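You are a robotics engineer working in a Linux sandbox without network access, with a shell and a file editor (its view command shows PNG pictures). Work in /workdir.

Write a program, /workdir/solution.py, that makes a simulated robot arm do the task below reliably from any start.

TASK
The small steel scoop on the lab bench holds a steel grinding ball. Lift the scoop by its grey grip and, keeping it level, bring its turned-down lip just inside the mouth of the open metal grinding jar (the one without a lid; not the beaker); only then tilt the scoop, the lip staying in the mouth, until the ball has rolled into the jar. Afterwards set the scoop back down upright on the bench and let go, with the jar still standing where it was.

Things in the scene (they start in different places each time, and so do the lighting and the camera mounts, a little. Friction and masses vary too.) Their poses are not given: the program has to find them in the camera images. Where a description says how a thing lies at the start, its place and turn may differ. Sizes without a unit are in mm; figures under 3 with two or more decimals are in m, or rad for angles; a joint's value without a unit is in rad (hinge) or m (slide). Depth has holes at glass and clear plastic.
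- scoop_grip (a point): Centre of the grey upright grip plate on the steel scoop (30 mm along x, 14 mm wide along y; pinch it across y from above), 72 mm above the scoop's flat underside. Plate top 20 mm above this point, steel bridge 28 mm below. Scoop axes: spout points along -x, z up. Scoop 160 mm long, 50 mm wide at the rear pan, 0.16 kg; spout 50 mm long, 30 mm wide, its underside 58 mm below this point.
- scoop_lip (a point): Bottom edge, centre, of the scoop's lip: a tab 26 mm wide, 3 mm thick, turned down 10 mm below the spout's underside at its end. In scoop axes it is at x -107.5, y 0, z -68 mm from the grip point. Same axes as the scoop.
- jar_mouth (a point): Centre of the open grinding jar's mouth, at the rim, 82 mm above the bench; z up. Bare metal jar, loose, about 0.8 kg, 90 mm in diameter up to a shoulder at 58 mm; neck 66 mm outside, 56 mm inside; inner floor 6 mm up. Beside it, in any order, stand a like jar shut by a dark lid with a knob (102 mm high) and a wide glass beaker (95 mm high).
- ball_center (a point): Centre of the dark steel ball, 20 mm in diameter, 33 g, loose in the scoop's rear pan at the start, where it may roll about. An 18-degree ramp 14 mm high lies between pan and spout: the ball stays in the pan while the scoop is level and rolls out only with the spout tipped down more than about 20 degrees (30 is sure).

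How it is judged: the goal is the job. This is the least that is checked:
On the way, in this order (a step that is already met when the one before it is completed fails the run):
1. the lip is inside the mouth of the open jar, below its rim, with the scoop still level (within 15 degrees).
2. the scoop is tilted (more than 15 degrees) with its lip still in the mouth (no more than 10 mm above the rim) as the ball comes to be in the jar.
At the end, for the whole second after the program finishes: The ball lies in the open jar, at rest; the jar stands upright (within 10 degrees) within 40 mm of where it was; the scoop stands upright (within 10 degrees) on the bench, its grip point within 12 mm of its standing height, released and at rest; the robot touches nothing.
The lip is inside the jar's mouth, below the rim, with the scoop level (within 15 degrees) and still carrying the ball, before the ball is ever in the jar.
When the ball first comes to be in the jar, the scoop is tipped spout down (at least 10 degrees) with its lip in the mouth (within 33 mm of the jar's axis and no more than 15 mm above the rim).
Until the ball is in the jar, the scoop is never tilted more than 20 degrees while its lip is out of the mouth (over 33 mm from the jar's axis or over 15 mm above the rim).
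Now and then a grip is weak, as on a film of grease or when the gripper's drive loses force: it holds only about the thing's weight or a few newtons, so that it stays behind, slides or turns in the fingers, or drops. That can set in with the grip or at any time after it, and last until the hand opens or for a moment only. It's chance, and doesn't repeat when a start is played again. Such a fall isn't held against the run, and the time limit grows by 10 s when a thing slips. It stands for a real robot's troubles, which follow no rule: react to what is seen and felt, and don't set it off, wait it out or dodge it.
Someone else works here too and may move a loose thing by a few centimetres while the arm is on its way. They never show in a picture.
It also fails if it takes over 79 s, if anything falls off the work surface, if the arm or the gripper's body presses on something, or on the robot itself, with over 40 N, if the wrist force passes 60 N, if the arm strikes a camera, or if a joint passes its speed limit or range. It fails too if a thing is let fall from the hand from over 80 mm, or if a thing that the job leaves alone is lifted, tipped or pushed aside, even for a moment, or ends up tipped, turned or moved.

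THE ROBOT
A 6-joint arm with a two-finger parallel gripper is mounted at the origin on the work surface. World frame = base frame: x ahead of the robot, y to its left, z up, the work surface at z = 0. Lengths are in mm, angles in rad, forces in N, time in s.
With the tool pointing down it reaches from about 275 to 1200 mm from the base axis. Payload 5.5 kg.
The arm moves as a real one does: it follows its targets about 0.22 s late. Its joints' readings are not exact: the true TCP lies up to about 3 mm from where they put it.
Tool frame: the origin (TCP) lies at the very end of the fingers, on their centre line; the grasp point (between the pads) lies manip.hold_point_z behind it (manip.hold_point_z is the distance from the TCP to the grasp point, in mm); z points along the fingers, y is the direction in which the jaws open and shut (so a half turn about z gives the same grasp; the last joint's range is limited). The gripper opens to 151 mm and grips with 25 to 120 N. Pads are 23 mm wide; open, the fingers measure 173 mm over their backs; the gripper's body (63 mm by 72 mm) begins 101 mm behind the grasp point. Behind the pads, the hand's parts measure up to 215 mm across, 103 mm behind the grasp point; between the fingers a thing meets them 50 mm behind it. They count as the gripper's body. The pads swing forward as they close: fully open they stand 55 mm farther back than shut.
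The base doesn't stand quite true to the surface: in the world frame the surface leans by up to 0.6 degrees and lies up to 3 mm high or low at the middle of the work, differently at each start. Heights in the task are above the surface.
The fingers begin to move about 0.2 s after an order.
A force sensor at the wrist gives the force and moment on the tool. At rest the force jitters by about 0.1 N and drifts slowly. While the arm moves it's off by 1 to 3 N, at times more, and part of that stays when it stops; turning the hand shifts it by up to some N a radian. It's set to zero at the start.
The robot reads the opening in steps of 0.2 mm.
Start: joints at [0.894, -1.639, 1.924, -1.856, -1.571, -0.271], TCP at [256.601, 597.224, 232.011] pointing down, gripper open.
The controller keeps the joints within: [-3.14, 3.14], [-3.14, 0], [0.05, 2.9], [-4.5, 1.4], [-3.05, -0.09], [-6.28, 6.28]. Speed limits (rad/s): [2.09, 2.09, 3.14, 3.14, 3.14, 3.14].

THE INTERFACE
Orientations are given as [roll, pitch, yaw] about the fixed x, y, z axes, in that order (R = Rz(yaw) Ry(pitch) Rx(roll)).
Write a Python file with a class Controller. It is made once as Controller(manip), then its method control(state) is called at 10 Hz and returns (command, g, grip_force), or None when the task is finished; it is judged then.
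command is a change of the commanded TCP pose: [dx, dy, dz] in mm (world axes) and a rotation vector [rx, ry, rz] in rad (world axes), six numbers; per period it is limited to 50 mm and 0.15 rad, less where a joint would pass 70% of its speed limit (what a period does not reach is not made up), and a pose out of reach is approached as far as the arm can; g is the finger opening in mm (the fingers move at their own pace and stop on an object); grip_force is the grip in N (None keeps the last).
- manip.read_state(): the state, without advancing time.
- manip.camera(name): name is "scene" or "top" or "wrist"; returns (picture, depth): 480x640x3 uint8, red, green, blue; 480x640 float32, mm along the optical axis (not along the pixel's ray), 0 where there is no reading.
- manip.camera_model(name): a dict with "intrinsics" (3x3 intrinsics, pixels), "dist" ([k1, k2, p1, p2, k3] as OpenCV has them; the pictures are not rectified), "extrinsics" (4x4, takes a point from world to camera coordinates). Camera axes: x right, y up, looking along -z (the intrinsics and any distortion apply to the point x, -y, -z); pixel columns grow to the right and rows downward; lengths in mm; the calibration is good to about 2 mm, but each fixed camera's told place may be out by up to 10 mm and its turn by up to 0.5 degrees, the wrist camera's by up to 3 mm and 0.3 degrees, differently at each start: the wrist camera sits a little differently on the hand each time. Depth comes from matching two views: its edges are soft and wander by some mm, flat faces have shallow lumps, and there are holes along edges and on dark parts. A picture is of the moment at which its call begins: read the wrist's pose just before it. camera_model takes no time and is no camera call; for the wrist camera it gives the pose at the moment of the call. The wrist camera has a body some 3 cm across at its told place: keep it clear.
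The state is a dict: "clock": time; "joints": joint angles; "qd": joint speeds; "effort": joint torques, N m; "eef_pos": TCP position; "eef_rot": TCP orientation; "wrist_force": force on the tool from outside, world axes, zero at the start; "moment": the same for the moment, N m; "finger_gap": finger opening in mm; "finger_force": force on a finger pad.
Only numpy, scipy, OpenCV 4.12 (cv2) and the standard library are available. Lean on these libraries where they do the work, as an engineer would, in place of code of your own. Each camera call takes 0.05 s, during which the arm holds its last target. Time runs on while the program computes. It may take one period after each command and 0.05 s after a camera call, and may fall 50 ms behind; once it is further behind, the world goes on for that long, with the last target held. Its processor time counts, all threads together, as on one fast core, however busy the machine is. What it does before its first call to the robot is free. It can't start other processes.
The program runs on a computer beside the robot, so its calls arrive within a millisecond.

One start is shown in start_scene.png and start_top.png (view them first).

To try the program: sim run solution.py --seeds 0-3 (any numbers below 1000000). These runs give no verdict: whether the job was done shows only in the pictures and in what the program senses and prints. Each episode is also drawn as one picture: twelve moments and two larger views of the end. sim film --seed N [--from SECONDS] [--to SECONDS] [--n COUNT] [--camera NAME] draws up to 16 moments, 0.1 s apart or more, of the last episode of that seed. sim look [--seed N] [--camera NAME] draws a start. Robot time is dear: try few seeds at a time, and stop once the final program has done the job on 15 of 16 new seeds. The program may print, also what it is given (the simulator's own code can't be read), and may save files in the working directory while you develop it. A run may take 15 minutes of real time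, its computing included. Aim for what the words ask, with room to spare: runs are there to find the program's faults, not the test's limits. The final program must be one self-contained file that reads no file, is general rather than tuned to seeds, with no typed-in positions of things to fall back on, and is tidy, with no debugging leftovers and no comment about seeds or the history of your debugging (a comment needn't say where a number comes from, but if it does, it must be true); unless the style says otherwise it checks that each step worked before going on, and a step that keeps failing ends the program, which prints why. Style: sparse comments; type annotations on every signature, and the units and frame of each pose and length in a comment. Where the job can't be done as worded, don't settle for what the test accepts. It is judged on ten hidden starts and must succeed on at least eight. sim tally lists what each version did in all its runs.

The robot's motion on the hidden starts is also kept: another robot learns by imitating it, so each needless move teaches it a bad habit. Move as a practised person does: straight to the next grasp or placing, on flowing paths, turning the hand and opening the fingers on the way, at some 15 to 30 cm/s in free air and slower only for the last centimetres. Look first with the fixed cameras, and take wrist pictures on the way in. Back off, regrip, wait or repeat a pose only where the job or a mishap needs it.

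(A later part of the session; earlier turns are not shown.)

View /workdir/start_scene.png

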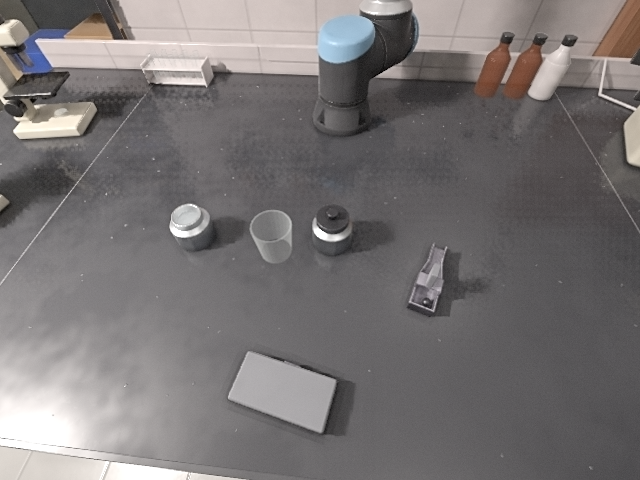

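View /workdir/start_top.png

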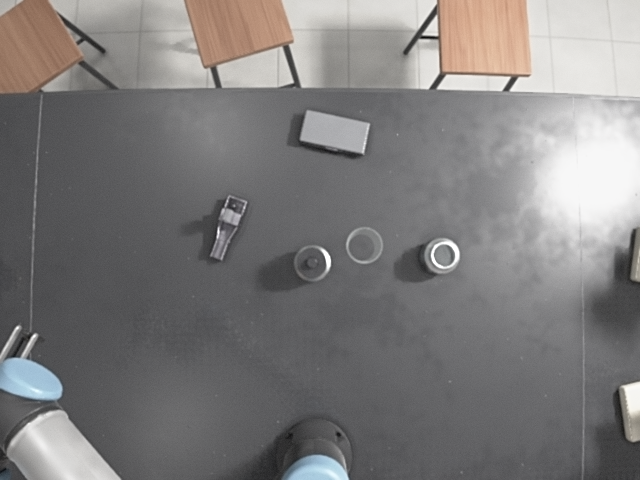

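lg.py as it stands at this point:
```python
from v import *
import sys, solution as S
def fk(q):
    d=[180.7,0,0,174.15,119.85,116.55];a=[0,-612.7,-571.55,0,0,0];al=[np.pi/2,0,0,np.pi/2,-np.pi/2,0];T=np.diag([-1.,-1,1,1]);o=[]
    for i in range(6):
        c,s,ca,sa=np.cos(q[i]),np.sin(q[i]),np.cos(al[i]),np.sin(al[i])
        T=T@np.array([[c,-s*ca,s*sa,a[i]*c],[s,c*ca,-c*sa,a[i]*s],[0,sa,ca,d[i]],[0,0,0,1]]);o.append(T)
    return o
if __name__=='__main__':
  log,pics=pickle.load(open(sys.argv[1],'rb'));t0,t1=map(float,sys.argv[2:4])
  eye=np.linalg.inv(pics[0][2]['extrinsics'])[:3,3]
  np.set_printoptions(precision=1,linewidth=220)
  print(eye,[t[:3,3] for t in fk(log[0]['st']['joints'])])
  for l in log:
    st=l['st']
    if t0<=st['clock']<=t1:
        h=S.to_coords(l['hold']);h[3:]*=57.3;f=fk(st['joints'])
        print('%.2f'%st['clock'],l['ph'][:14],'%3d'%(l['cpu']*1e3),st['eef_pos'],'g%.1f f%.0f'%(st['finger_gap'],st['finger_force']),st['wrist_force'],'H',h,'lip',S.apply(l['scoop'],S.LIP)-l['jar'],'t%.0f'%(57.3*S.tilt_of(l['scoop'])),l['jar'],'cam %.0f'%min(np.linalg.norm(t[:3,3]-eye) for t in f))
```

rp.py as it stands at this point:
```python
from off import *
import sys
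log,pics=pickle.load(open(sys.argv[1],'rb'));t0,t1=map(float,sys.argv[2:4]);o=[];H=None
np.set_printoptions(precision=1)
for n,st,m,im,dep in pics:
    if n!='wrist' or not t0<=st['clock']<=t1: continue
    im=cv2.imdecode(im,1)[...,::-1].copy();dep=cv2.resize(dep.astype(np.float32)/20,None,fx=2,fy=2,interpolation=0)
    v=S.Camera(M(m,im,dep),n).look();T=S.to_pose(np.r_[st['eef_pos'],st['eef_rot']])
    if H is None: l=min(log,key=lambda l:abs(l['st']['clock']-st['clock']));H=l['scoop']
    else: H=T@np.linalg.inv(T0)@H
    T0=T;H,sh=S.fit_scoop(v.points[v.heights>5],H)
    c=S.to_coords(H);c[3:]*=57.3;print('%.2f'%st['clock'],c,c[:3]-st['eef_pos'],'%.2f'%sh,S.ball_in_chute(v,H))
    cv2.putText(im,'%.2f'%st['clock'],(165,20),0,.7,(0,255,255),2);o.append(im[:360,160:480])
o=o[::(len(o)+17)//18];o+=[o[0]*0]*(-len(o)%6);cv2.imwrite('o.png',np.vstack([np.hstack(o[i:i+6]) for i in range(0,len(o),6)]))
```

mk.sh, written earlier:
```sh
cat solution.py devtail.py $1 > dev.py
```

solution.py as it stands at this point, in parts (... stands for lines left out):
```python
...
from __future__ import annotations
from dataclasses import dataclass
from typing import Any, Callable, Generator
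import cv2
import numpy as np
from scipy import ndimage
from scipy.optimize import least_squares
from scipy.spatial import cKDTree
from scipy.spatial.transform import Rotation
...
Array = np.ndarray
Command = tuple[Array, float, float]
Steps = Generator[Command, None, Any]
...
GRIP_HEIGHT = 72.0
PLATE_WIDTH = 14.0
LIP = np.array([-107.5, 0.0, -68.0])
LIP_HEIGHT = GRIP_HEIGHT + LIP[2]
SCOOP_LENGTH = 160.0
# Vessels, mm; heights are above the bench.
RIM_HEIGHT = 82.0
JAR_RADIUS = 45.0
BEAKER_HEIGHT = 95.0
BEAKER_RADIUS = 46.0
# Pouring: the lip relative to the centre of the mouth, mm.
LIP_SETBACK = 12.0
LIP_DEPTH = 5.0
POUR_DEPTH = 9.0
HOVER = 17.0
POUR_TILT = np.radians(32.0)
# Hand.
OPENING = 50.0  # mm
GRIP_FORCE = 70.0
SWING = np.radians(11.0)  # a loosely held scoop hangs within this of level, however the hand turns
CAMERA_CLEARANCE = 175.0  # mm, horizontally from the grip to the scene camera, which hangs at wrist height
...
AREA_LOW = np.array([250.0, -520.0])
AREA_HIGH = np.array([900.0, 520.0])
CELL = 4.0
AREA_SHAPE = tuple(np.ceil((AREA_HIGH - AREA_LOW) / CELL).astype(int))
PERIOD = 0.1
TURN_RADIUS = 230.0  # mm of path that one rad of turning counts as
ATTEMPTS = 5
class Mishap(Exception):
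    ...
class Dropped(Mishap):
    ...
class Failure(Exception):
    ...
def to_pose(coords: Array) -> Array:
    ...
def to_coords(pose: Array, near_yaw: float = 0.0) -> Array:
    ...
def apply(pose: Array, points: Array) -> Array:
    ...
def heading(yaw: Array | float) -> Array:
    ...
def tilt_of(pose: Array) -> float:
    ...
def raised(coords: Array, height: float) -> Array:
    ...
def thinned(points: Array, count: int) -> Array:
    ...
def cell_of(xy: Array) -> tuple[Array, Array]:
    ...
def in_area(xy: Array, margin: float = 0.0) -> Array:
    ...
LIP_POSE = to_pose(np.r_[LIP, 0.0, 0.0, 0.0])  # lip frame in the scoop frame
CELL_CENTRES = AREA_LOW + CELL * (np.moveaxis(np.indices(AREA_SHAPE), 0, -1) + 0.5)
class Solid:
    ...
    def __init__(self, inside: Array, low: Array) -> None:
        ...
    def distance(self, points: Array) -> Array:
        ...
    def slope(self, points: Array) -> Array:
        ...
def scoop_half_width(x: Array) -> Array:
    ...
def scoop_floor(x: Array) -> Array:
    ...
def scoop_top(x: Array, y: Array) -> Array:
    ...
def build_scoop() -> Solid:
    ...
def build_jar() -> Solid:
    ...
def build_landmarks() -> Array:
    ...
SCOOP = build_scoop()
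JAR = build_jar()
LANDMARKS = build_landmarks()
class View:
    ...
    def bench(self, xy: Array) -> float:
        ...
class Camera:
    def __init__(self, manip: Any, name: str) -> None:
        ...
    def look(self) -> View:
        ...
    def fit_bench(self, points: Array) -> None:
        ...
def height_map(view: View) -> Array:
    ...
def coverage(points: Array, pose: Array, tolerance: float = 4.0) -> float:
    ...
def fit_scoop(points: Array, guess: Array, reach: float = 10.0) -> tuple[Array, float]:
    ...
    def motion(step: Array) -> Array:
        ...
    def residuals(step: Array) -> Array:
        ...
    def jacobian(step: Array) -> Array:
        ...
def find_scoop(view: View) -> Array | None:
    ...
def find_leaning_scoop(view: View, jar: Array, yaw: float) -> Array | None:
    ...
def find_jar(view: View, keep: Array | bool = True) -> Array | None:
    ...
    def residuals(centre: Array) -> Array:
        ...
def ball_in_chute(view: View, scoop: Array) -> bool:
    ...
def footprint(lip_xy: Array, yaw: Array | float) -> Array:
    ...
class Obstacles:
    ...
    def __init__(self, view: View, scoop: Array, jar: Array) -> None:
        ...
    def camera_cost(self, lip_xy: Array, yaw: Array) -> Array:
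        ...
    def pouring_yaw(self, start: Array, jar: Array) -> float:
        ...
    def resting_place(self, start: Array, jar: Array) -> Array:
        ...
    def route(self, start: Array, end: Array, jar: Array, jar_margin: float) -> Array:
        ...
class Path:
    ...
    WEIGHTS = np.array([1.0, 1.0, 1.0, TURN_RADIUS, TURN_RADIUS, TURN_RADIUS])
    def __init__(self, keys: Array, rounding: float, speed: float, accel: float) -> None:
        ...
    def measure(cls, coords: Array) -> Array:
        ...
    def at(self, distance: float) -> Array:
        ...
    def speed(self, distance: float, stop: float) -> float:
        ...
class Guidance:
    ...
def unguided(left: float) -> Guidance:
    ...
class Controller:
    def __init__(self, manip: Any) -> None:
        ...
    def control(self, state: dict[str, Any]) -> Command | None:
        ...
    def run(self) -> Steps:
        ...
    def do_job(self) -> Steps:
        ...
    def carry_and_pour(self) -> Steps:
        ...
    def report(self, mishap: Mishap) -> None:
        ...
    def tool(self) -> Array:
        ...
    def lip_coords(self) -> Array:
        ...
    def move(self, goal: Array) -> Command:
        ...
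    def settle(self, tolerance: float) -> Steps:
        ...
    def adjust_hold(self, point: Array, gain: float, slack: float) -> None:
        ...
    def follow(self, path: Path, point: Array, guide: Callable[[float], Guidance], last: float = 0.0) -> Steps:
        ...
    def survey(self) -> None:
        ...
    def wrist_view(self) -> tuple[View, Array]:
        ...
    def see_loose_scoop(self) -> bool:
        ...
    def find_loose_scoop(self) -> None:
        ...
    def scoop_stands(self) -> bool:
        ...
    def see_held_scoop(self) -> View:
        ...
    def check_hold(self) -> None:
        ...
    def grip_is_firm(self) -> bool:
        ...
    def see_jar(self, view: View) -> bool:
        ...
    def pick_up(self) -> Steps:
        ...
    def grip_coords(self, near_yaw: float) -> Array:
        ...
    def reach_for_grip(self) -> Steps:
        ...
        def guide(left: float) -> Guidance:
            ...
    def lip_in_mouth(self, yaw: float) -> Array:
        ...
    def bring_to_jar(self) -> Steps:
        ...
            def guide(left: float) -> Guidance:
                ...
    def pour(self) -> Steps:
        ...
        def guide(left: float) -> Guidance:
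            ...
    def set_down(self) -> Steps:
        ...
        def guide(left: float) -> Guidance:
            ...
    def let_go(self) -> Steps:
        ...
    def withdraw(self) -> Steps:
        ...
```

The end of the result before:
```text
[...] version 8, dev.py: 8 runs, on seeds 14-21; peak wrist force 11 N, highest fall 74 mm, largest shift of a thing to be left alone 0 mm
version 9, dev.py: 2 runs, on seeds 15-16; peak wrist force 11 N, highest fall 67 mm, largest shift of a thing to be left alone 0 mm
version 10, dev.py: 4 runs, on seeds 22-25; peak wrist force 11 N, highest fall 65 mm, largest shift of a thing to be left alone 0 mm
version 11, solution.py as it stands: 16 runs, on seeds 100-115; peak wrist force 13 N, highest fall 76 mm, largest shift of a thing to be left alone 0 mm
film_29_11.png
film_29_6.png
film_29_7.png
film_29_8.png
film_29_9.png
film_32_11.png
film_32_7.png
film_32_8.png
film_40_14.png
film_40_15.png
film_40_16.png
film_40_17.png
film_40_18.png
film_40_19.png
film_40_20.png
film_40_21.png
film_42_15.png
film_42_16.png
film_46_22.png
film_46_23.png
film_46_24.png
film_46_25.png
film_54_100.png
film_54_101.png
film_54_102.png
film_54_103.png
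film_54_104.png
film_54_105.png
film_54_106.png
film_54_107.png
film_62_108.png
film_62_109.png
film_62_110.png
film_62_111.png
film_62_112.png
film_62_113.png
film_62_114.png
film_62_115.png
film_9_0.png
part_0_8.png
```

```bash
cd /workdir; sed -i 's/^LIP_SETBACK = 12.0/LIP_SETBACK = 10.0/; s/^POUR_DEPTH = 9.0/POUR_DEPTH = 16.0  # at full tilt; the lip sinks as the spout clears the rim, which shortens the ball'"'"'s fall/' solution.py; grep -n POUR_DEPTH solution.py; sh mk.sh; rm d/r_*; sim run dev.py --seeds 12,6,13 | grep -v drawn | cut -c1-220; for f in d/r_*; do python3 lg.py $f 5 12 | grep -E "pour|set_d" | head -19| cut -c1-170; done; sim tally | tail -2; python3 rp.py d/r_572_-371.pk 8.2 10.4 >/dev/null
```

View /workdir/o.png

```text
39:POUR_DEPTH = 16.0  # at full tilt; the lip sinks as the spout clears the rim, which shortens the ball's fall
793:        tipped = start + [0.0, 0.0, LIP_DEPTH - POUR_DEPTH, 0.0, -POUR_TILT - start[4], 0.0]
seed 12: ran (15.65 s)
  peaks (forces smoothed over 0.04 s; joint_speed as a share of its limit): {'wrist_N': 10.94, 'joint_speed': 0.56}
  printed:
    Done: the ball is poured and the scoop stands on the bench.
    d/r_572_-371.pk pick_up@0.0 bring_to_jar@3.4 pour@8.7 set_down@10.3 let_go@12.9 withdraw@13.3 @14.2
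    scoop moved [ 1.1 -3.6] jar moved [ 0.7 -0.8] lip [array([ 9.6, -0.1, -3.6]), array([  9.7,  -0.4, -16. ])] cam 252 minF 70
seed 6: ran (14.65 s)
  peaks (forces smoothed over 0.04 s; joint_speed as a share of its limit): {'wrist_N': 9.24, 'joint_speed': 0.55}
  printed:
    Done: the ball is poured and the scoop stands on the bench.
    d/r_527_-308.pk pick_up@0.0 bring_to_jar@3.6 pour@7.7 set_down@9.3 let_go@11.9 withdraw@12.3 @13.2
    scoop moved [1.5 2.9] jar moved [-3.3  0.4] lip [array([ 9.3,  1.1, -4. ]), array([  8.7,   0.8, -16.1])] cam 238 minF 70
seed 13: ran (14.8 s)
  peaks (forces smoothed over 0.04 s; joint_speed as a share of its limit): {'wrist_N': 7.13, 'joint_speed': 0.52}
  printed:
    Done: the ball is poured and the scoop stands on the bench.
    d/r_539_-280.pk pick_up@0.0 bring_to_jar@3.5 pour@7.8 set_down@9.5 let_go@12.1 withdraw@12.4 @13.3
    scoop moved [6.4 1.4] jar moved [ 8.4 -1.5] lip [array([ 9.8, -0.7, -3.9]), array([  9.3,  -0.8, -15.8])] cam 284 minF 70
3 run
7.65 pour/follow 145 [ 640.4 -293.8  133.1] g11.3 f70 [-0.6 -0.3 -2.4] H [ 0.4 -0.3 -0.6  0.3  0.4 -0. ] lip [ 9.3  1.1 -4. ] t1 [ 524.3 -307.8   86.6] cam 485
7.85 pour/follow  54 [ 640.4 -293.9  131.7] g11.3 f70 [ 0.2 -0.2 -2.2] H [ 0.5 -0.1 -0.7  0.1  0.4 -0.1] lip [ 9.5  1.2 -5. ] t0 [ 524.3 -307.8   86.6] cam 486
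8.00 pour/follow  65 [ 639.2 -293.9  133.2] g11.3 f70 [ 0.8 -0.3 -2.8] H [ 0.5 -1.1 -0.7  1.   0.4 -0.3] lip [ 9.4  1.7 -5.9] t1 [ 524.3 -307.8   86.6] cam 493
8.15 pour/follow  62 [ 636.2 -294.4  137.6] g11.3 f70 [-0.  -0.2 -1.9] H [ 0.6 -1.2 -0.6  0.7  0.3 -0.5] lip [ 9.5  1.7 -7.2] t4 [ 524.3 -307.8   86.6] cam 512
8.30 pour/follow  40 [ 631.9 -295.1  143. ] g11.3 f70 [-0.2 -0.5 -2.8] H [ 0.4 -1.  -0.6  0.2  0.3 -0.7] lip [ 9.1  1.6 -8.7] t8 [ 524.3 -307.8   86.6] cam 537
8.45 pour/follow  71 [ 626.7 -295.8  148.5] g11.3 f70 [-0.4 -0.4 -2.2] H [ 0.   1.8 -0.5  1.   0.4  1.6] lip [  8.6   0.9 -10.2] t12 [ 524.3 -307.8   86.6] cam 565
8.60 pour/follow  48 [ 621.1 -296.6  153.8] g11.3 f70 [-0.5 -0.1 -2.1] H [ 0.8  2.4 -0.4  0.3  0.2  1.2] lip [  9.4   1.4 -11.6] t17 [ 524.3 -307.8   86.6] cam 593
8.75 pour/follow  72 [ 614.9 -297.2  158.7] g11.3 f70 [-0.3 -0.2 -1.7] H [ 0.9 -0.8 -0.5  0.7  0.4 -0.4] lip [  9.3   1.7 -13.1] t21 [ 524.3 -307.8   86.6] cam 615
8.90 pour/follow  61 [ 608.3 -297.9  162.9] g11.3 f70 [-1.2 -0.5 -2.3] H [ 0.5 -0.  -0.7  0.3  0.4  0.1] lip [  8.8   1.3 -14.9] t25 [ 524.3 -307.8   86.6] cam 637
9.05 pour/follow  63 [ 603.6 -298.6  165.9] g11.3 f70 [-0.8 -0.6 -1.9] H [ 0.2 -0.4 -0.6  0.   0.6 -0.2] lip [  8.3   0.8 -15.7] t28 [ 524.3 -307.8   86.6] cam 653
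9.20 pour/follow  60 [ 600.5 -299.   167.8] g11.3 f70 [-0.9 -0.8 -1.7] H [ 0.3 -1.3 -0.6  0.4  0.6 -0.5] lip [  8.7   0.8 -16.1] t30 [ 524.3 -307.8   86.6] cam 664
9.35 set_down/follo 136 [ 599.1 -299.   168.7] g11.3 f70 [-0.3 -0.4 -2.3] H [ 0.5 -1.2 -0.7  0.1  0.6 -0.6] lip [  9.2   0.9 -16.2] t31 [ 524.3 -307.8   86.6] cam 668
9.55 set_down/follo  59 [ 598.7 -298.8  169.1] g11.3 f70 [-1.6 -0.4 -2.5] H [ 0.4 -0.8 -0.7  0.1  0.6 -0.1] lip [  9.2   0.7 -16.4] t31 [ 524.3 -307.8   86.6] cam 670
9.70 set_down/follo  60 [ 601.1 -298.6  168.7] g11.3 f70 [-2.1 -0.5 -2.6] H [ 0.3 -1.3 -0.7  0.6  0.6 -0.4] lip [  9.    1.3 -15.1] t30 [ 524.3 -307.8   86.6] cam 662
9.85 set_down/follo  63 [ 607.2 -297.9  167.4] g11.3 f70 [-2.9 -0.2 -2.2] H [ 0.3 -1.6 -0.6  0.5  0.5 -0.7] lip [  8.7   1.6 -11.6] t26 [ 524.3 -307.8   86.6] cam 641
10.00 set_down/follo  65 [ 616.6 -297.   164.4] g11.3 f70 [-2.1 -0.4 -1.9] H [ 0.2 -1.2 -0.6  0.3  0.4 -0.5] lip [ 8.4  1.4 -5.8] t19 [ 524.3 -307.8   86.6] cam 607
10.15 set_down/follo  39 [ 626.7 -296.1  160.2] g11.3 f70 [ 0.4 -0.5 -0.8] H [ 0.3 -1.6 -0.5  0.4  0.4 -0.8] lip [8.5 1.5 2. ] t12 [ 524.3 -307.8   86.6] cam 563
10.30 set_down/follo  57 [ 634.6 -295.2  156.6] g11.3 f70 [-0.1 -0.4 -1.8] H [ 0.4 -1.9 -0.6  0.8  0.4 -0.8] lip [9.4 1.3 8.8] t6 [ 524.3 -307.8   86.6] cam 522
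10.45 set_down/follo  59 [ 643.6 -296.6  154.2] g11.3 f70 [-1.3  0.9 -2.3] H [ 0.3 -0.9 -0.6  0.   0.5 -0.4] lip [14.4 -1.4 13.5] t2 [ 524.3 -307.8   86.6] cam 495
7.80 pour/follow 125 [ 664.9 -294.4  128.5] g11.5 f70 [ 0.5 -0.  -2. ] H [ 0.2  0.2 -0.1  0.2  0.5 -0.2] lip [ 9.8 -0.7 -3.9] t1 [ 547.9 -282.3   82.7] cam 447
8.00 pour/follow  39 [ 665.1 -294.8  127. ] g11.5 f70 [ 1.2 -0.4 -2.3] H [ 0.3  1.  -0.1  0.2  0.5  0.3] lip [10.1 -1.  -5. ] t1 [ 547.9 -282.3   82.7] cam 447
8.15 pour/follow  65 [ 664.  -294.7  128.6] g11.5 f70 [ 1.9 -0.1 -2.3] H [ 0.   0.2 -0.1  0.6  0.5 -0. ] lip [ 9.8 -0.8 -5.8] t1 [ 547.9 -282.3   82.7] cam 453
8.30 pour/follow  55 [ 661.  -294.6  133. ] g11.5 f70 [ 1.1  0.3 -2.6] H [ 0.1  0.2 -0.1  0.7  0.6 -0. ] lip [ 9.7 -0.9 -6.9] t4 [ 547.9 -282.3   82.7] cam 466
8.45 pour/follow  51 [ 656.8 -294.2  138.5] g11.5 f70 [ 1.3  0.2 -1.9] H [ 0.2  0.4 -0.1  0.4  0.6  0.2] lip [ 9.8 -1.3 -8.4] t8 [ 547.9 -282.3   82.7] cam 485
8.60 pour/follow  47 [ 651.8 -293.9  144.1] g11.5 f70 [ 1.   0.2 -2.1] H [-0.5  1.5 -0.   0.3  0.6  0.8] lip [  9.   -1.5 -10. ] t12 [ 547.9 -282.3   82.7] cam 506
8.75 pour/follow  61 [ 646.2 -293.3  149.5] g11.5 f70 [ 0.4 -0.6 -1.6] H [ 0.5  3.9  0.2 -0.9  0.4  1.6] lip [ 10.1  -2.  -11.2] t16 [ 547.9 -282.3   82.7] cam 530
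8.90 pour/follow  67 [ 640.2 -292.6  154.5] g11.5 f70 [ 0.4 -0.4 -1.9] H [0.  2.4 0.1 0.2 0.6 1. ] lip [  9.6  -1.1 -12.9] t21 [ 547.9 -282.3   82.7] cam 550
9.05 pour/follow  59 [ 633.6 -291.7  158.7] g11.5 f70 [ 0.3 -0.1 -1.7] H [-0.   1.6 -0.   0.7  0.6  0.9] lip [  9.4  -0.9 -14.6] t25 [ 547.9 -282.3   82.7] cam 568
9.20 pour/follow  50 [ 628.8 -291.1  161.7] g11.5 f70 [-0.1 -0.  -2.3] H [-0.   0.2 -0.   0.3  0.8 -0.1] lip [  9.2  -0.7 -15.4] t28 [ 547.9 -282.3   82.7] cam 581
9.35 pour/follow  46 [ 625.7 -290.7  163.6] g11.5 f70 [-0.4 -0.2 -2. ] H [ 0.2  0.1 -0.2  0.3  0.9 -0.1] lip [  9.3  -0.8 -15.8] t30 [ 547.9 -282.3   82.7] cam 590
9.50 set_down/follo 129 [ 624.3 -290.6  164.6] g11.5 f70 [ 0.2 -0.2 -2. ] H [ 0.2  0.4 -0.1  0.2  0.8  0. ] lip [  9.6  -1.1 -16. ] t31 [ 547.9 -282.3   82.7] cam 594
9.70 set_down/follo  62 [ 623.7 -290.4  164.8] g11.5 f70 [-0.6 -0.1 -2.1] H [ 0.2 -0.1 -0.2  0.6  0.8 -0.2] lip [  9.7  -0.6 -16.2] t31 [ 547.9 -282.3   82.7] cam 596
9.85 set_down/follo  71 [ 626.1 -290.9  164.1] g11.5 f70 [-1.4  0.5 -2. ] H [ 0.   0.5 -0.1  0.1  0.8 -0.1] lip [  9.4  -0.8 -15.2] t29 [ 547.9 -282.3   82.7] cam 589
10.00 set_down/follo  49 [ 632.4 -292.   162.5] g11.5 f70 [-2.1  0.6 -1.8] H [-0.2  0.7 -0.1  0.2  0.8  0.2] lip [  9.2  -1.2 -12. ] t26 [ 547.9 -282.3   82.7] cam 571
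10.15 set_down/follo  62 [ 642.1 -293.6  159.4] g11.5 f70 [-0.1  0.  -1.7] H [ 0.3  0.5 -0.2 -0.1  0.9  0. ] lip [ 9.6 -1.8 -5.9] t19 [ 547.9 -282.3   82.7] cam 543
10.30 set_down/follo  46 [ 652.4 -294.9  155.1] g11.5 f70 [ 0.2 -0.6 -0.9] H [ 0.1  0.1 -0.2  0.1  0.7 -0.5] lip [ 9.9 -1.4  1.4] t12 [ 547.9 -282.3   82.7] cam 506
10.45 set_down/follo  60 [ 660.  -295.2  151.3] g11.5 f70 [ 0.4 -0.  -1.3] H [ 0.2 -0.  -0.1  0.3  0.7 -0.4] lip [10.7 -1.3  8.2] t6 [ 547.9 -282.3   82.7] cam 474
10.60 set_down/follo  53 [ 669.3 -297.6  148.9] g11.5 f70 [-0.3 -0.  -1.9] H [ 0.1 -0.2 -0.2  0.3  0.7 -0.4] lip [15.8 -3.5 13. ] t2 [ 547.9 -282.3   82.7] cam 453
8.65 pour/follow 110 [ 689.3 -372.1  134.4] g11.5 f70 [-0.  -0.1 -1.6] H [ 0.6 -1.9 -0.2  0.3 -0.4 -0. ] lip [ 9.6 -0.1 -3.6] t0 [ 573.2 -372.6   86.7] cam 514
8.85 pour/follow  56 [ 689.5 -372.2  132.9] g11.5 f70 [ 0.8  0.  -1.9] H [ 0.6 -1.7 -0.1 -0.  -0.4  0.1] lip [ 9.8 -0.4 -4.8] t0 [ 573.2 -372.6   86.7] cam 514
9.00 pour/follow  56 [ 688.4 -372.1  134.3] g11.5 f70 [ 1.5 -0.1 -1.8] H [ 0.6 -2.4 -0.1  0.4 -0.4 -0.4] lip [10.   0.3 -5.8] t2 [ 573.2 -372.6   86.7] cam 520
9.15 pour/follow  57 [ 685.5 -372.1  138.5] g11.5 f70 [ 1.1 -0.3 -2.6] H [ 0.6 -2.5 -0.1  0.6 -0.4 -0.3] lip [10.   0.2 -7. ] t5 [ 573.2 -372.6   86.7] cam 536
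9.30 pour/follow  62 [ 681.1 -372.2  143.9] g11.5 f70 [ 0.8  0.3 -2. ] H [ 0.4 -1.5 -0.2  0.4 -0.3  0.1] lip [ 9.6  0.1 -8.5] t9 [ 573.2 -372.6   86.7] cam 555
9.45 pour/follow  43 [ 676.  -372.3  149.3] g11.5 f70 [ 0.6  0.  -1.6] H [ 0.6 -1.7 -0.2  0.5 -0.3  0.2] lip [  9.7  -0.1 -10.1] t13 [ 573.2 -372.6   86.7] cam 577
9.60 pour/follow  76 [ 670.3 -372.3  154.5] g11.5 f70 [ 0.9  0.2 -1.3] H [ 0.9  1.2  0.2  0.2 -0.5  1.6] lip [ 10.3  -0.3 -11.5] t17 [ 573.2 -372.6   86.7] cam 600
9.75 pour/follow  56 [ 664.1 -372.3  159.3] g11.5 f70 [ 1.1  0.1 -1.2] H [ 0.8 -2.2 -0.1  0.4 -0.2 -0.1] lip [  9.9  -0.2 -13. ] t21 [ 573.2 -372.6   86.7] cam 618
9.90 pour/follow  50 [ 657.4 -372.2  163.4] g11.5 f70 [-0.5 -0.3 -1.3] H [ 0.2 -1.7 -0.1  0.3 -0.3  0.3] lip [  9.3  -0.5 -15. ] t26 [ 573.2 -372.6   86.7] cam 636
10.05 pour/follow  52 [ 652.5 -372.   166.3] g11.5 f70 [ 0.2 -0.6 -1.3] H [ 0.4 -1.3 -0.1 -0.1 -0.3  0.2] lip [  9.5  -0.4 -15.7] t29 [ 573.2 -372.6   86.7] cam 649
10.20 pour/follow  56 [ 649.4 -371.8  168.3] g11.5 f70 [-0.5 -0.2 -1.5] H [ 0.6 -1.4 -0.1  0.  -0.2  0.3] lip [  9.7  -0.4 -16. ] t31 [ 573.2 -372.6   86.7] cam 658
10.35 set_down/follo 119 [ 647.9 -371.6  169.2] g11.5 f70 [ 0.   0.  -1.4] H [ 0.2 -2.  -0.1  0.3 -0.2 -0.1] lip [  9.6   0.1 -16.3] t32 [ 573.2 -372.6   86.7] cam 662
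10.55 set_down/follo  40 [ 647.4 -371.3  169.5] g11.5 f70 [-1.  -0.  -1.6] H [ 0.7 -2.2 -0.1 -0.1 -0.2 -0.4] lip [ 10.1   0.3 -16.2] t32 [ 573.2 -372.6   86.7] cam 663
10.70 set_down/follo  52 [ 649.9 -371.6  169.5] g11.5 f70 [-1.7  0.1 -1.3] H [ 0.8 -2.4 -0.1  0.3 -0.2 -0.2] lip [ 10.1   0.1 -14.5] t30 [ 573.2 -372.6   86.7] cam 656
10.85 set_down/follo  59 [ 656.3 -372.   168.5] g11.5 f70 [-1.8  0.1 -1.5] H [ 0.4 -1.8 -0.1  0.1 -0.2 -0.2] lip [  9.6   0.1 -10.9] t27 [ 573.2 -372.6   86.7] cam 638
11.00 set_down/follo  56 [ 666.  -372.6  165.7] g11.5 f70 [-0.5  0.3 -0.2] H [ 0.4 -2.1 -0.1  0.3 -0.2 -0.3] lip [ 9.5 -0.  -4.9] t20 [ 573.2 -372.6   86.7] cam 611
11.15 set_down/follo  41 [ 676.4 -372.9  161.8] g11.5 f70 [ 0.8 -0.2 -1.5] H [ 0.4 -2.8 -0.1  0.5 -0.2 -0.6] lip [9.7 0.1 2.7] t13 [ 573.2 -372.6   86.7] cam 576
11.30 set_down/follo  62 [ 684.2 -372.8  158.4] g11.5 f70 [ 0.   0.9 -1.6] H [ 0.5 -2.  -0.2  0.3 -0.2 -0.2] lip [10.4 -0.2  9.7] t7 [ 573.2 -372.6   86.7] cam 544
11.45 set_down/follo  40 [ 693.7 -374.8  156.2] g11.5 f70 [-1.   0.5 -1.4] H [ 0.5 -2.1 -0.1  0.1 -0.3 -0.3] lip [16.  -2.5 14.6] t3 [ 573.2 -372.6   86.7] cam 521
version 12, dev.py: 3 runs, on seeds 6,12-13; peak wrist force 11 N, highest fall 47 mm, largest shift of a thing to be left alone 0 mm
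The program as it stands hasn't run.
```

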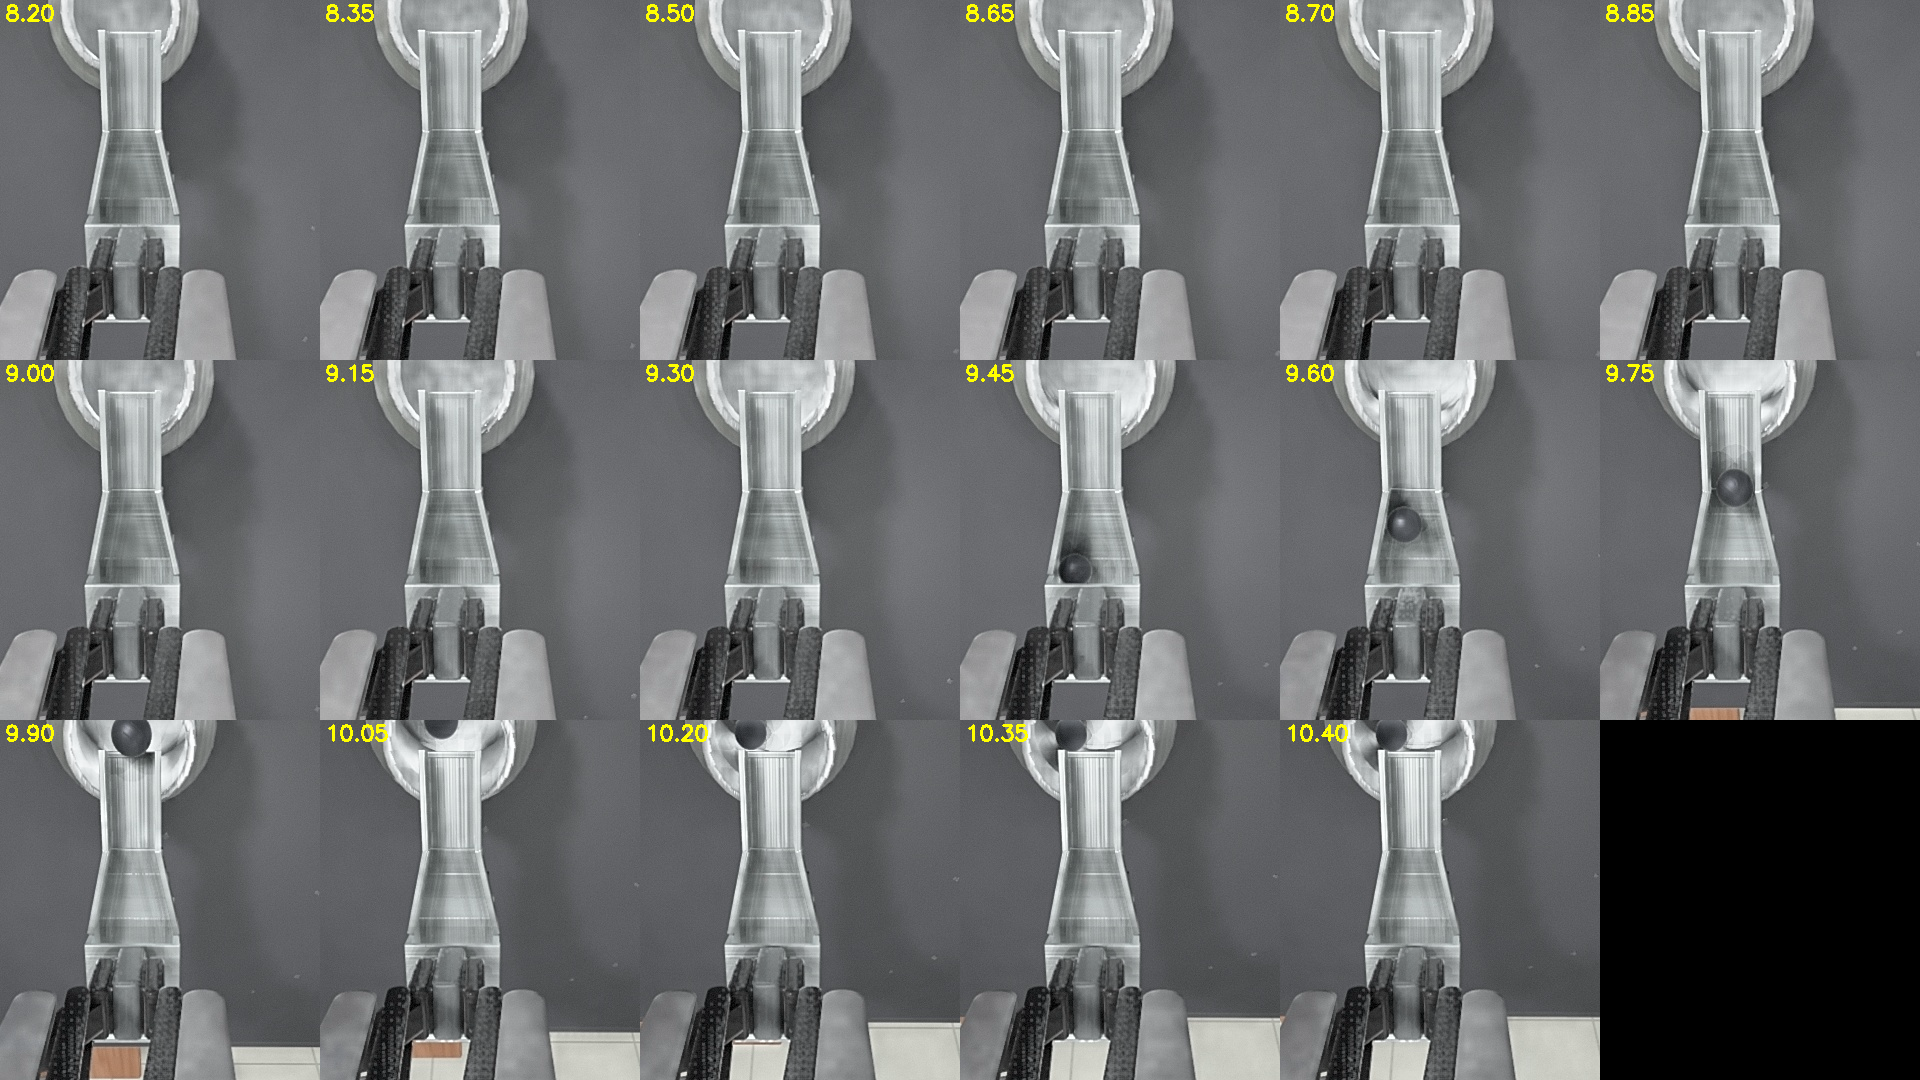

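```bash
cd /workdir; sim run solution.py --seeds 200-207 > f1.txt; sim run solution.py --seeds 208-215 > f2.txt; cat f1.txt f2.txt | grep -v -E "drawn|printed" | cut -c1-150; sim tally | tail -1; wc -l solution.py; grep -c "^def \|^class " solution.py; grep "def " solution.py | awk '{print $2}' | cut -d'(' -f1 | sort | uniq -d
```

```text
seed 200: ran (13.6 s)
  peaks (forces smoothed over 0.04 s; joint_speed as a share of its limit): {'wrist_N': 10.77, 'joint_speed': 0.54}
    Done: the ball is poured and the scoop stands on the bench.
seed 201: ran (14.8 s)
  peaks (forces smoothed over 0.04 s; joint_speed as a share of its limit): {'wrist_N': 10.75, 'joint_speed': 0.49}
    Done: the ball is poured and the scoop stands on the bench.
seed 202: ran (13.55 s)
  peaks (forces smoothed over 0.04 s; joint_speed as a share of its limit): {'wrist_N': 8.2, 'joint_speed': 0.49}
    Done: the ball is poured and the scoop stands on the bench.
seed 203: ran (15.0 s)
  peaks (forces smoothed over 0.04 s; joint_speed as a share of its limit): {'wrist_N': 9.22, 'joint_speed': 0.47}
    Done: the ball is poured and the scoop stands on the bench.
seed 204: ran (15.5 s)
  peaks (forces smoothed over 0.04 s; joint_speed as a share of its limit): {'wrist_N': 9.64, 'joint_speed': 0.55}
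    3.7 s: the grip is weak.
    3.9 s: the scoop is out of the hand.
    Done: the ball is poured and the scoop stands on the bench.
seed 205: ran (13.7 s)
  peaks (forces smoothed over 0.04 s; joint_speed as a share of its limit): {'wrist_N': 13.47, 'joint_speed': 0.51}
    Done: the ball is poured and the scoop stands on the bench.
seed 206: ran (13.75 s)
  peaks (forces smoothed over 0.04 s; joint_speed as a share of its limit): {'wrist_N': 9.41, 'joint_speed': 0.53}
    Done: the ball is poured and the scoop stands on the bench.
seed 207: ran (13.25 s)
  peaks (forces smoothed over 0.04 s; joint_speed as a share of its limit): {'wrist_N': 9.55, 'joint_speed': 0.57}
    Done: the ball is poured and the scoop stands on the bench.
8 run
seed 208: ran (13.45 s)
  peaks (forces smoothed over 0.04 s; joint_speed as a share of its limit): {'wrist_N': 9.37, 'joint_speed': 0.51}
    Done: the ball is poured and the scoop stands on the bench.
seed 209: ran (13.35 s)
  peaks (forces smoothed over 0.04 s; joint_speed as a share of its limit): {'wrist_N': 10.74, 'joint_speed': 0.51}
    Done: the ball is poured and the scoop stands on the bench.
seed 210: ran (13.0 s)
  peaks (forces smoothed over 0.04 s; joint_speed as a share of its limit): {'wrist_N': 11.99, 'joint_speed': 0.55}
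    Done: the ball is poured and the scoop stands on the bench.
seed 211: ran (15.65 s)
  peaks (forces smoothed over 0.04 s; joint_speed as a share of its limit): {'wrist_N': 9.11, 'joint_speed': 0.53}
    Done: the ball is poured and the scoop stands on the bench.
seed 212: ran (14.35 s)
  peaks (forces smoothed over 0.04 s; joint_speed as a share of its limit): {'wrist_N': 9.66, 'joint_speed': 0.55}
    Done: the ball is poured and the scoop stands on the bench.
seed 213: ran (14.65 s)
  peaks (forces smoothed over 0.04 s; joint_speed as a share of its limit): {'wrist_N': 9.47, 'joint_speed': 0.55}
    Done: the ball is poured and the scoop stands on the bench.
seed 214: ran (15.0 s)
  peaks (forces smoothed over 0.04 s; joint_speed as a share of its limit): {'wrist_N': 9.62, 'joint_speed': 0.57}
    Done: the ball is poured and the scoop stands on the bench.
seed 215: ran (14.8 s)
  peaks (forces smoothed over 0.04 s; joint_speed as a share of its limit): {'wrist_N': 8.84, 'joint_speed': 0.56}
    Done: the ball is poured and the scoop stands on the bench.
8 run
version 13, solution.py as it stands: 16 runs, on seeds 200-215; peak wrist force 14 N, highest fall 71 mm, largest shift of a thing to be left alone 0 mm
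851 solution.py
34
__init__
guide
residuals
```

```bash
cd /workdir; python3 - <<'E'
import re,subprocess,cv2,numpy as np,glob
t=open('f1.txt').read()+open('f2.txt').read();A=[];B=[]
for s,T in re.findall(r'seed (\d+): ran \(([\d.]+)',t):
    T=float(T);o=subprocess.run(f'sim film --seed {s} --from {T-6.1:.2f} --to {T-5.2:.2f} --n 4 --camera wrist',shell=True,capture_output=True,text=True).stdout
    im=cv2.imread(o.split()[-1]);A.append(cv2.resize(im,(960,int(960*im.shape[0]/im.shape[1]))))
    e=cv2.imread(glob.glob(f'pics/film_*_{s}.png')[0]);B.append(np.hstack([cv2.resize(e[675:,:600],(300,225)),e[450:675,900:]]))
print(im.shape)
cv2.imwrite('o.png',np.vstack([np.hstack(A[i:i+2]) for i in range(0,16,2)]))
B+=[B[0]*0]*2;cv2.imwrite('o2.png',np.vstack([np.hstack(B[i:i+3]) for i in range(0,18,3)]))
E
sim film --seed 204 --from 3.3 --to 5.5 --n 12 --camera wrist
```

View /workdir/o.png

View /workdir/o2.png

```text
(900, 1200, 3)
picture: /workdir/pics/part_17_204.png
```

```text
read_image /workdir/o.png failed: ret.returncode=1, ret.stderr=b'convert: the picture is 1920x5760 pixels; each side may be at most 4096\n'
```

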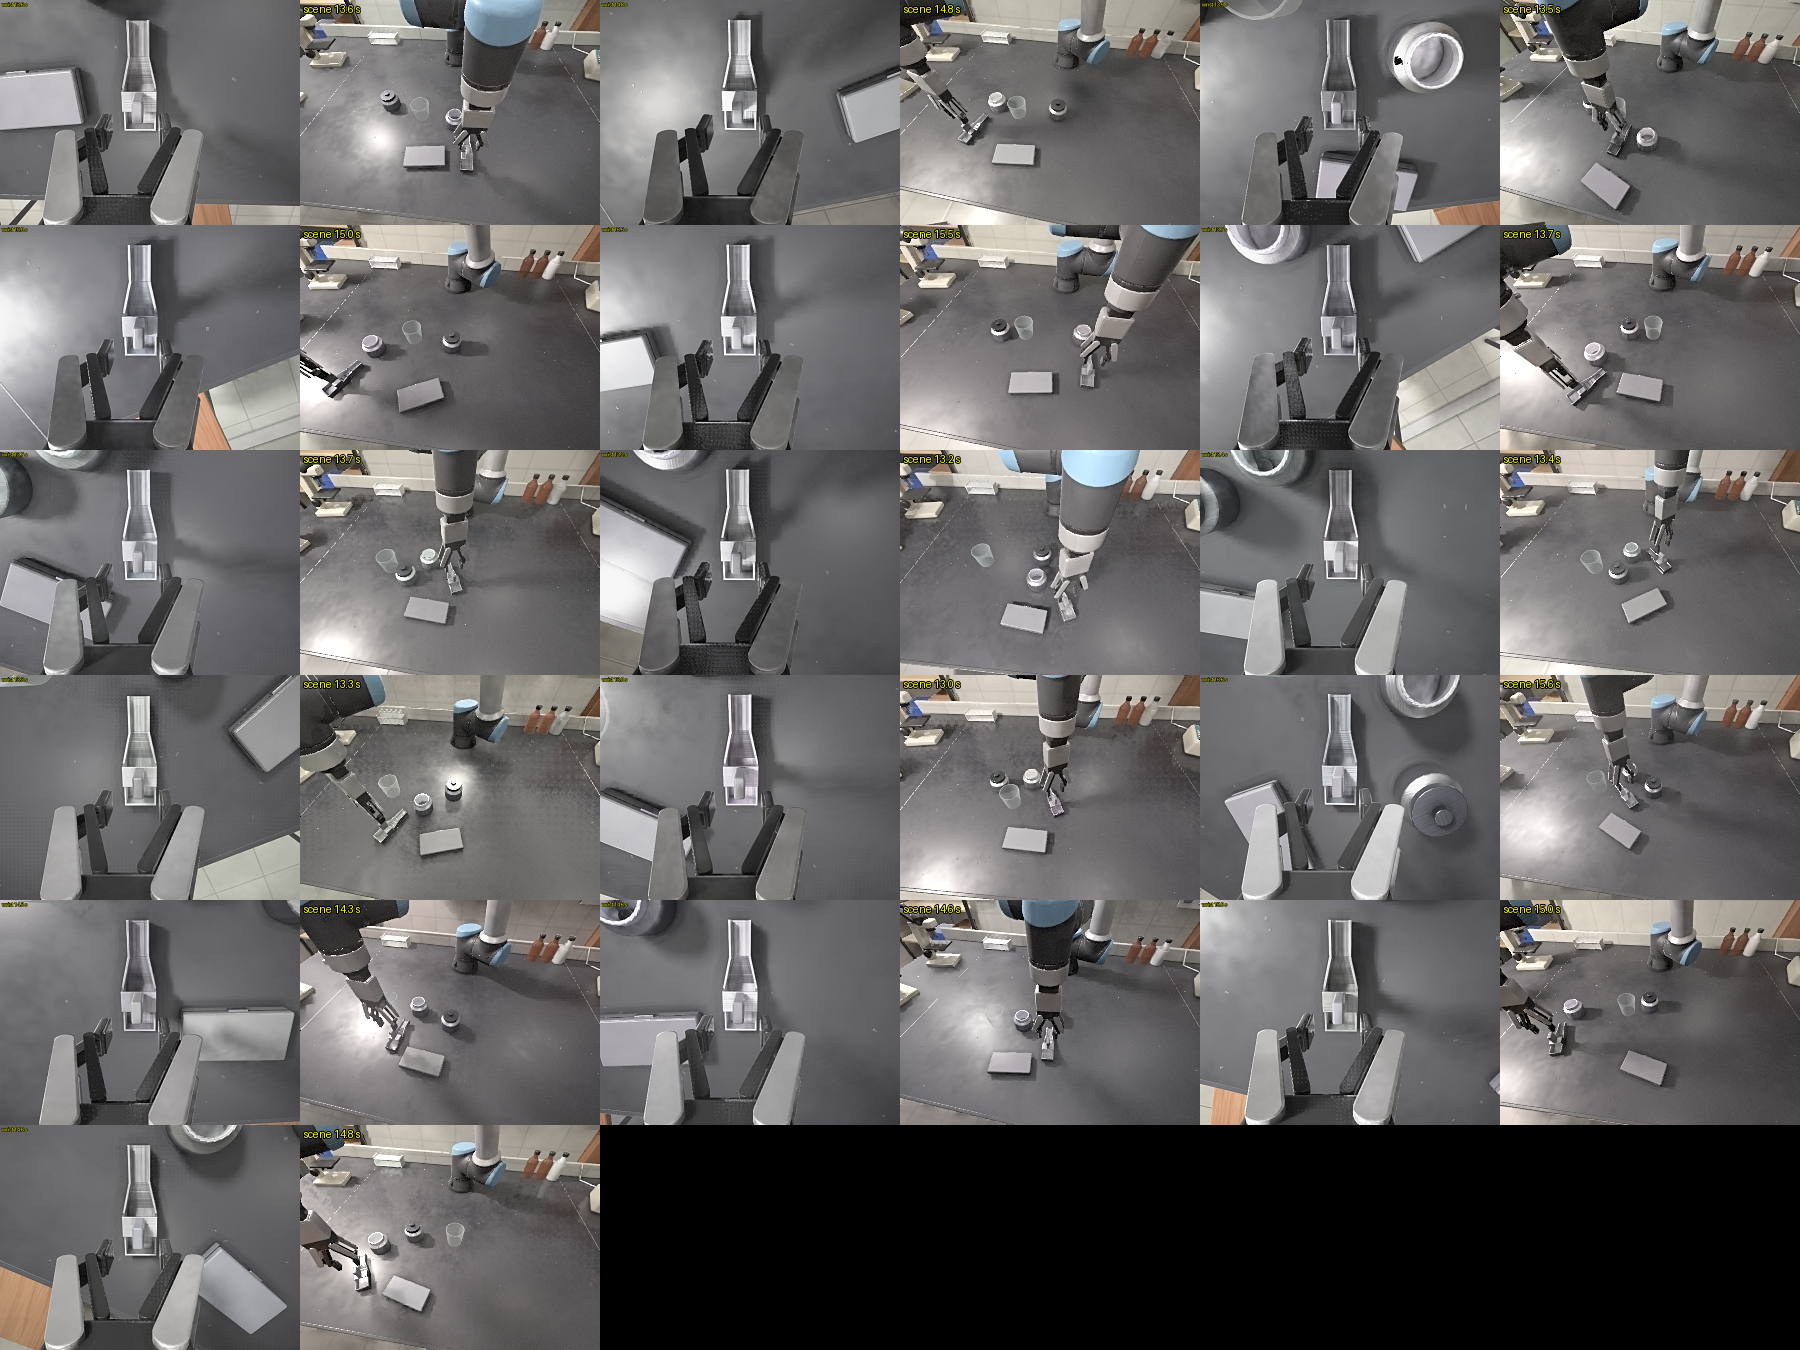

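```bash
cd /workdir; python3 - <<'E'
import cv2,numpy as np
im=cv2.imread('o.png');R=[]
for r in range(8):
  row=[]
  for c in range(2):
    t=im[r*720:(r+1)*720,c*960:(c+1)*960]
    row+=[t[y:y+190,x+110:x+340] for y in(0,360) for x in(0,480)]
  R.append(np.hstack(row))
cv2.imwrite('o3.png',np.vstack(R))
E
```

View /workdir/o3.png

View /workdir/pics/part_17_204.png

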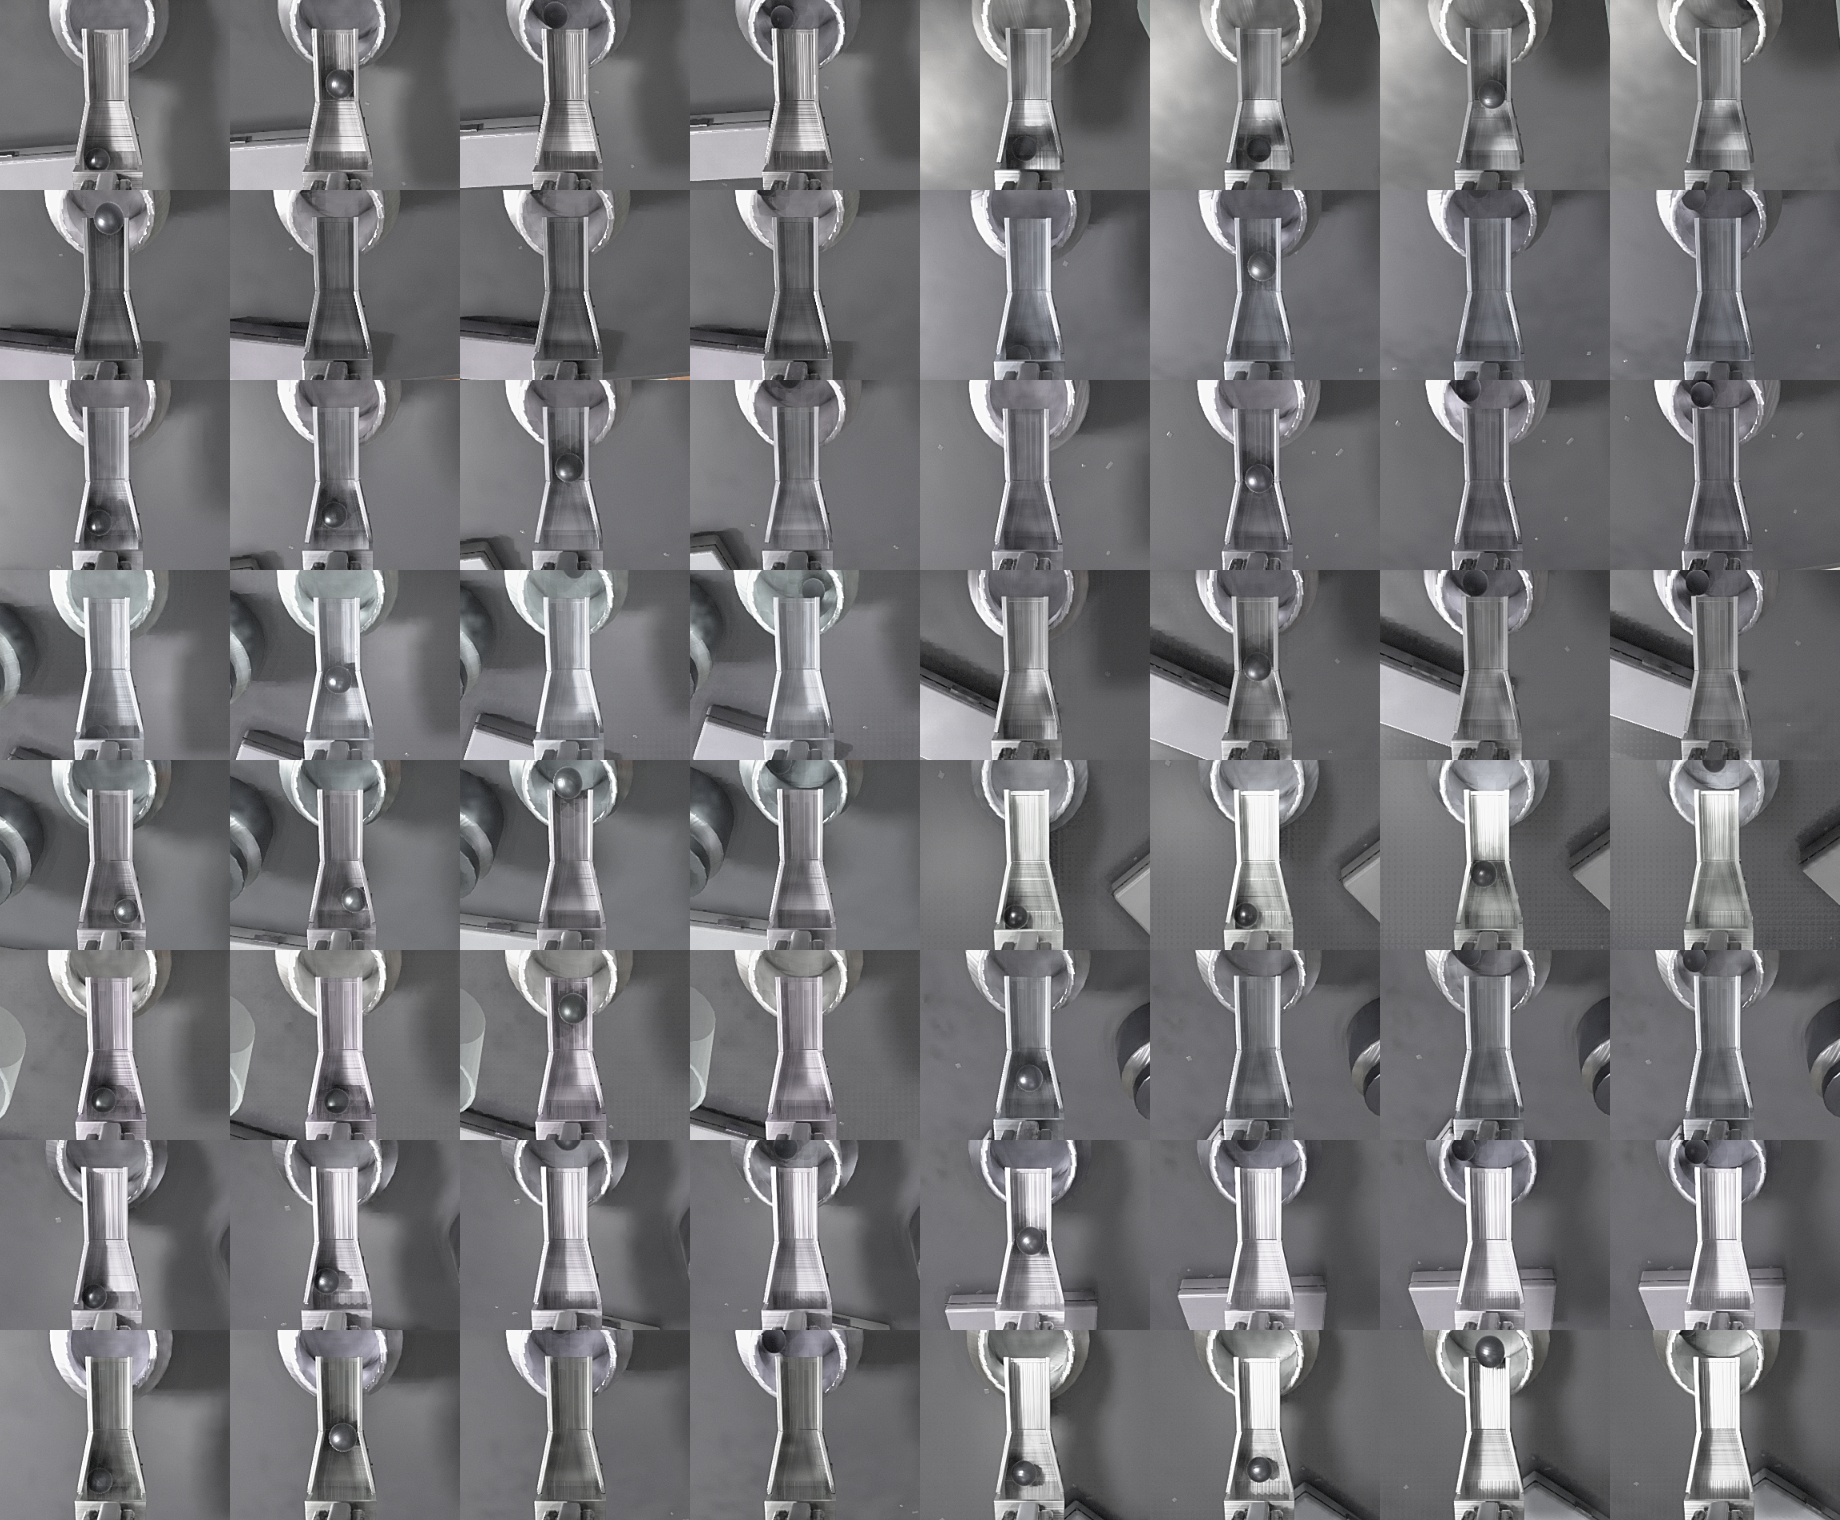

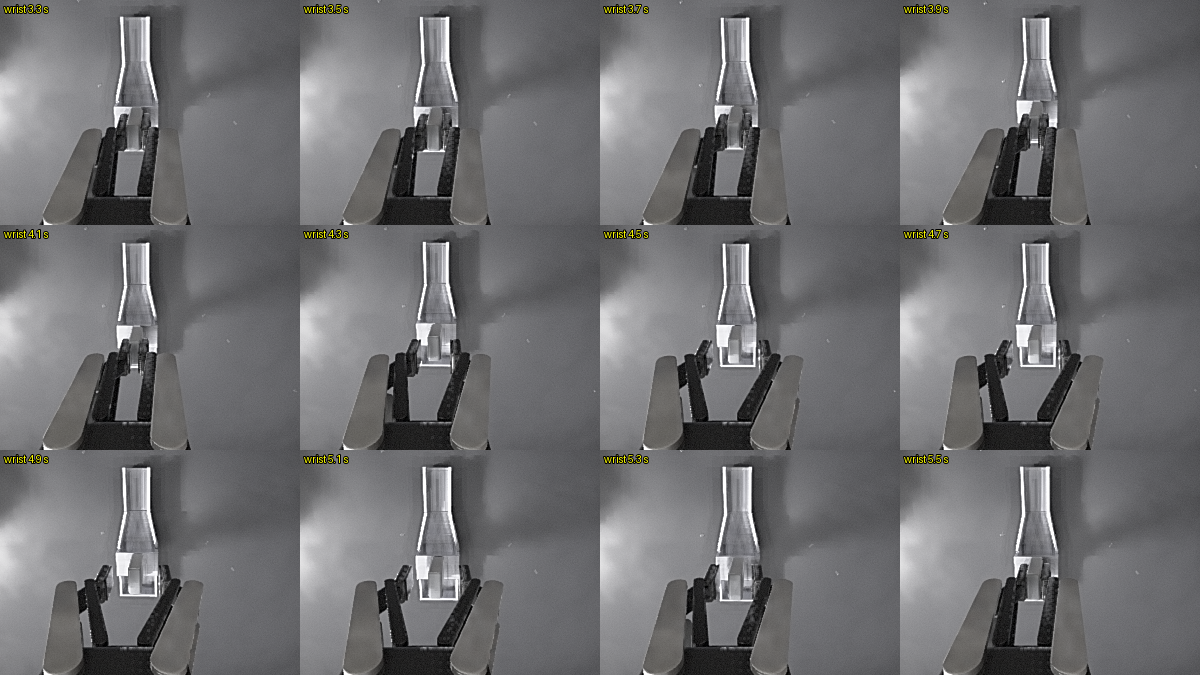

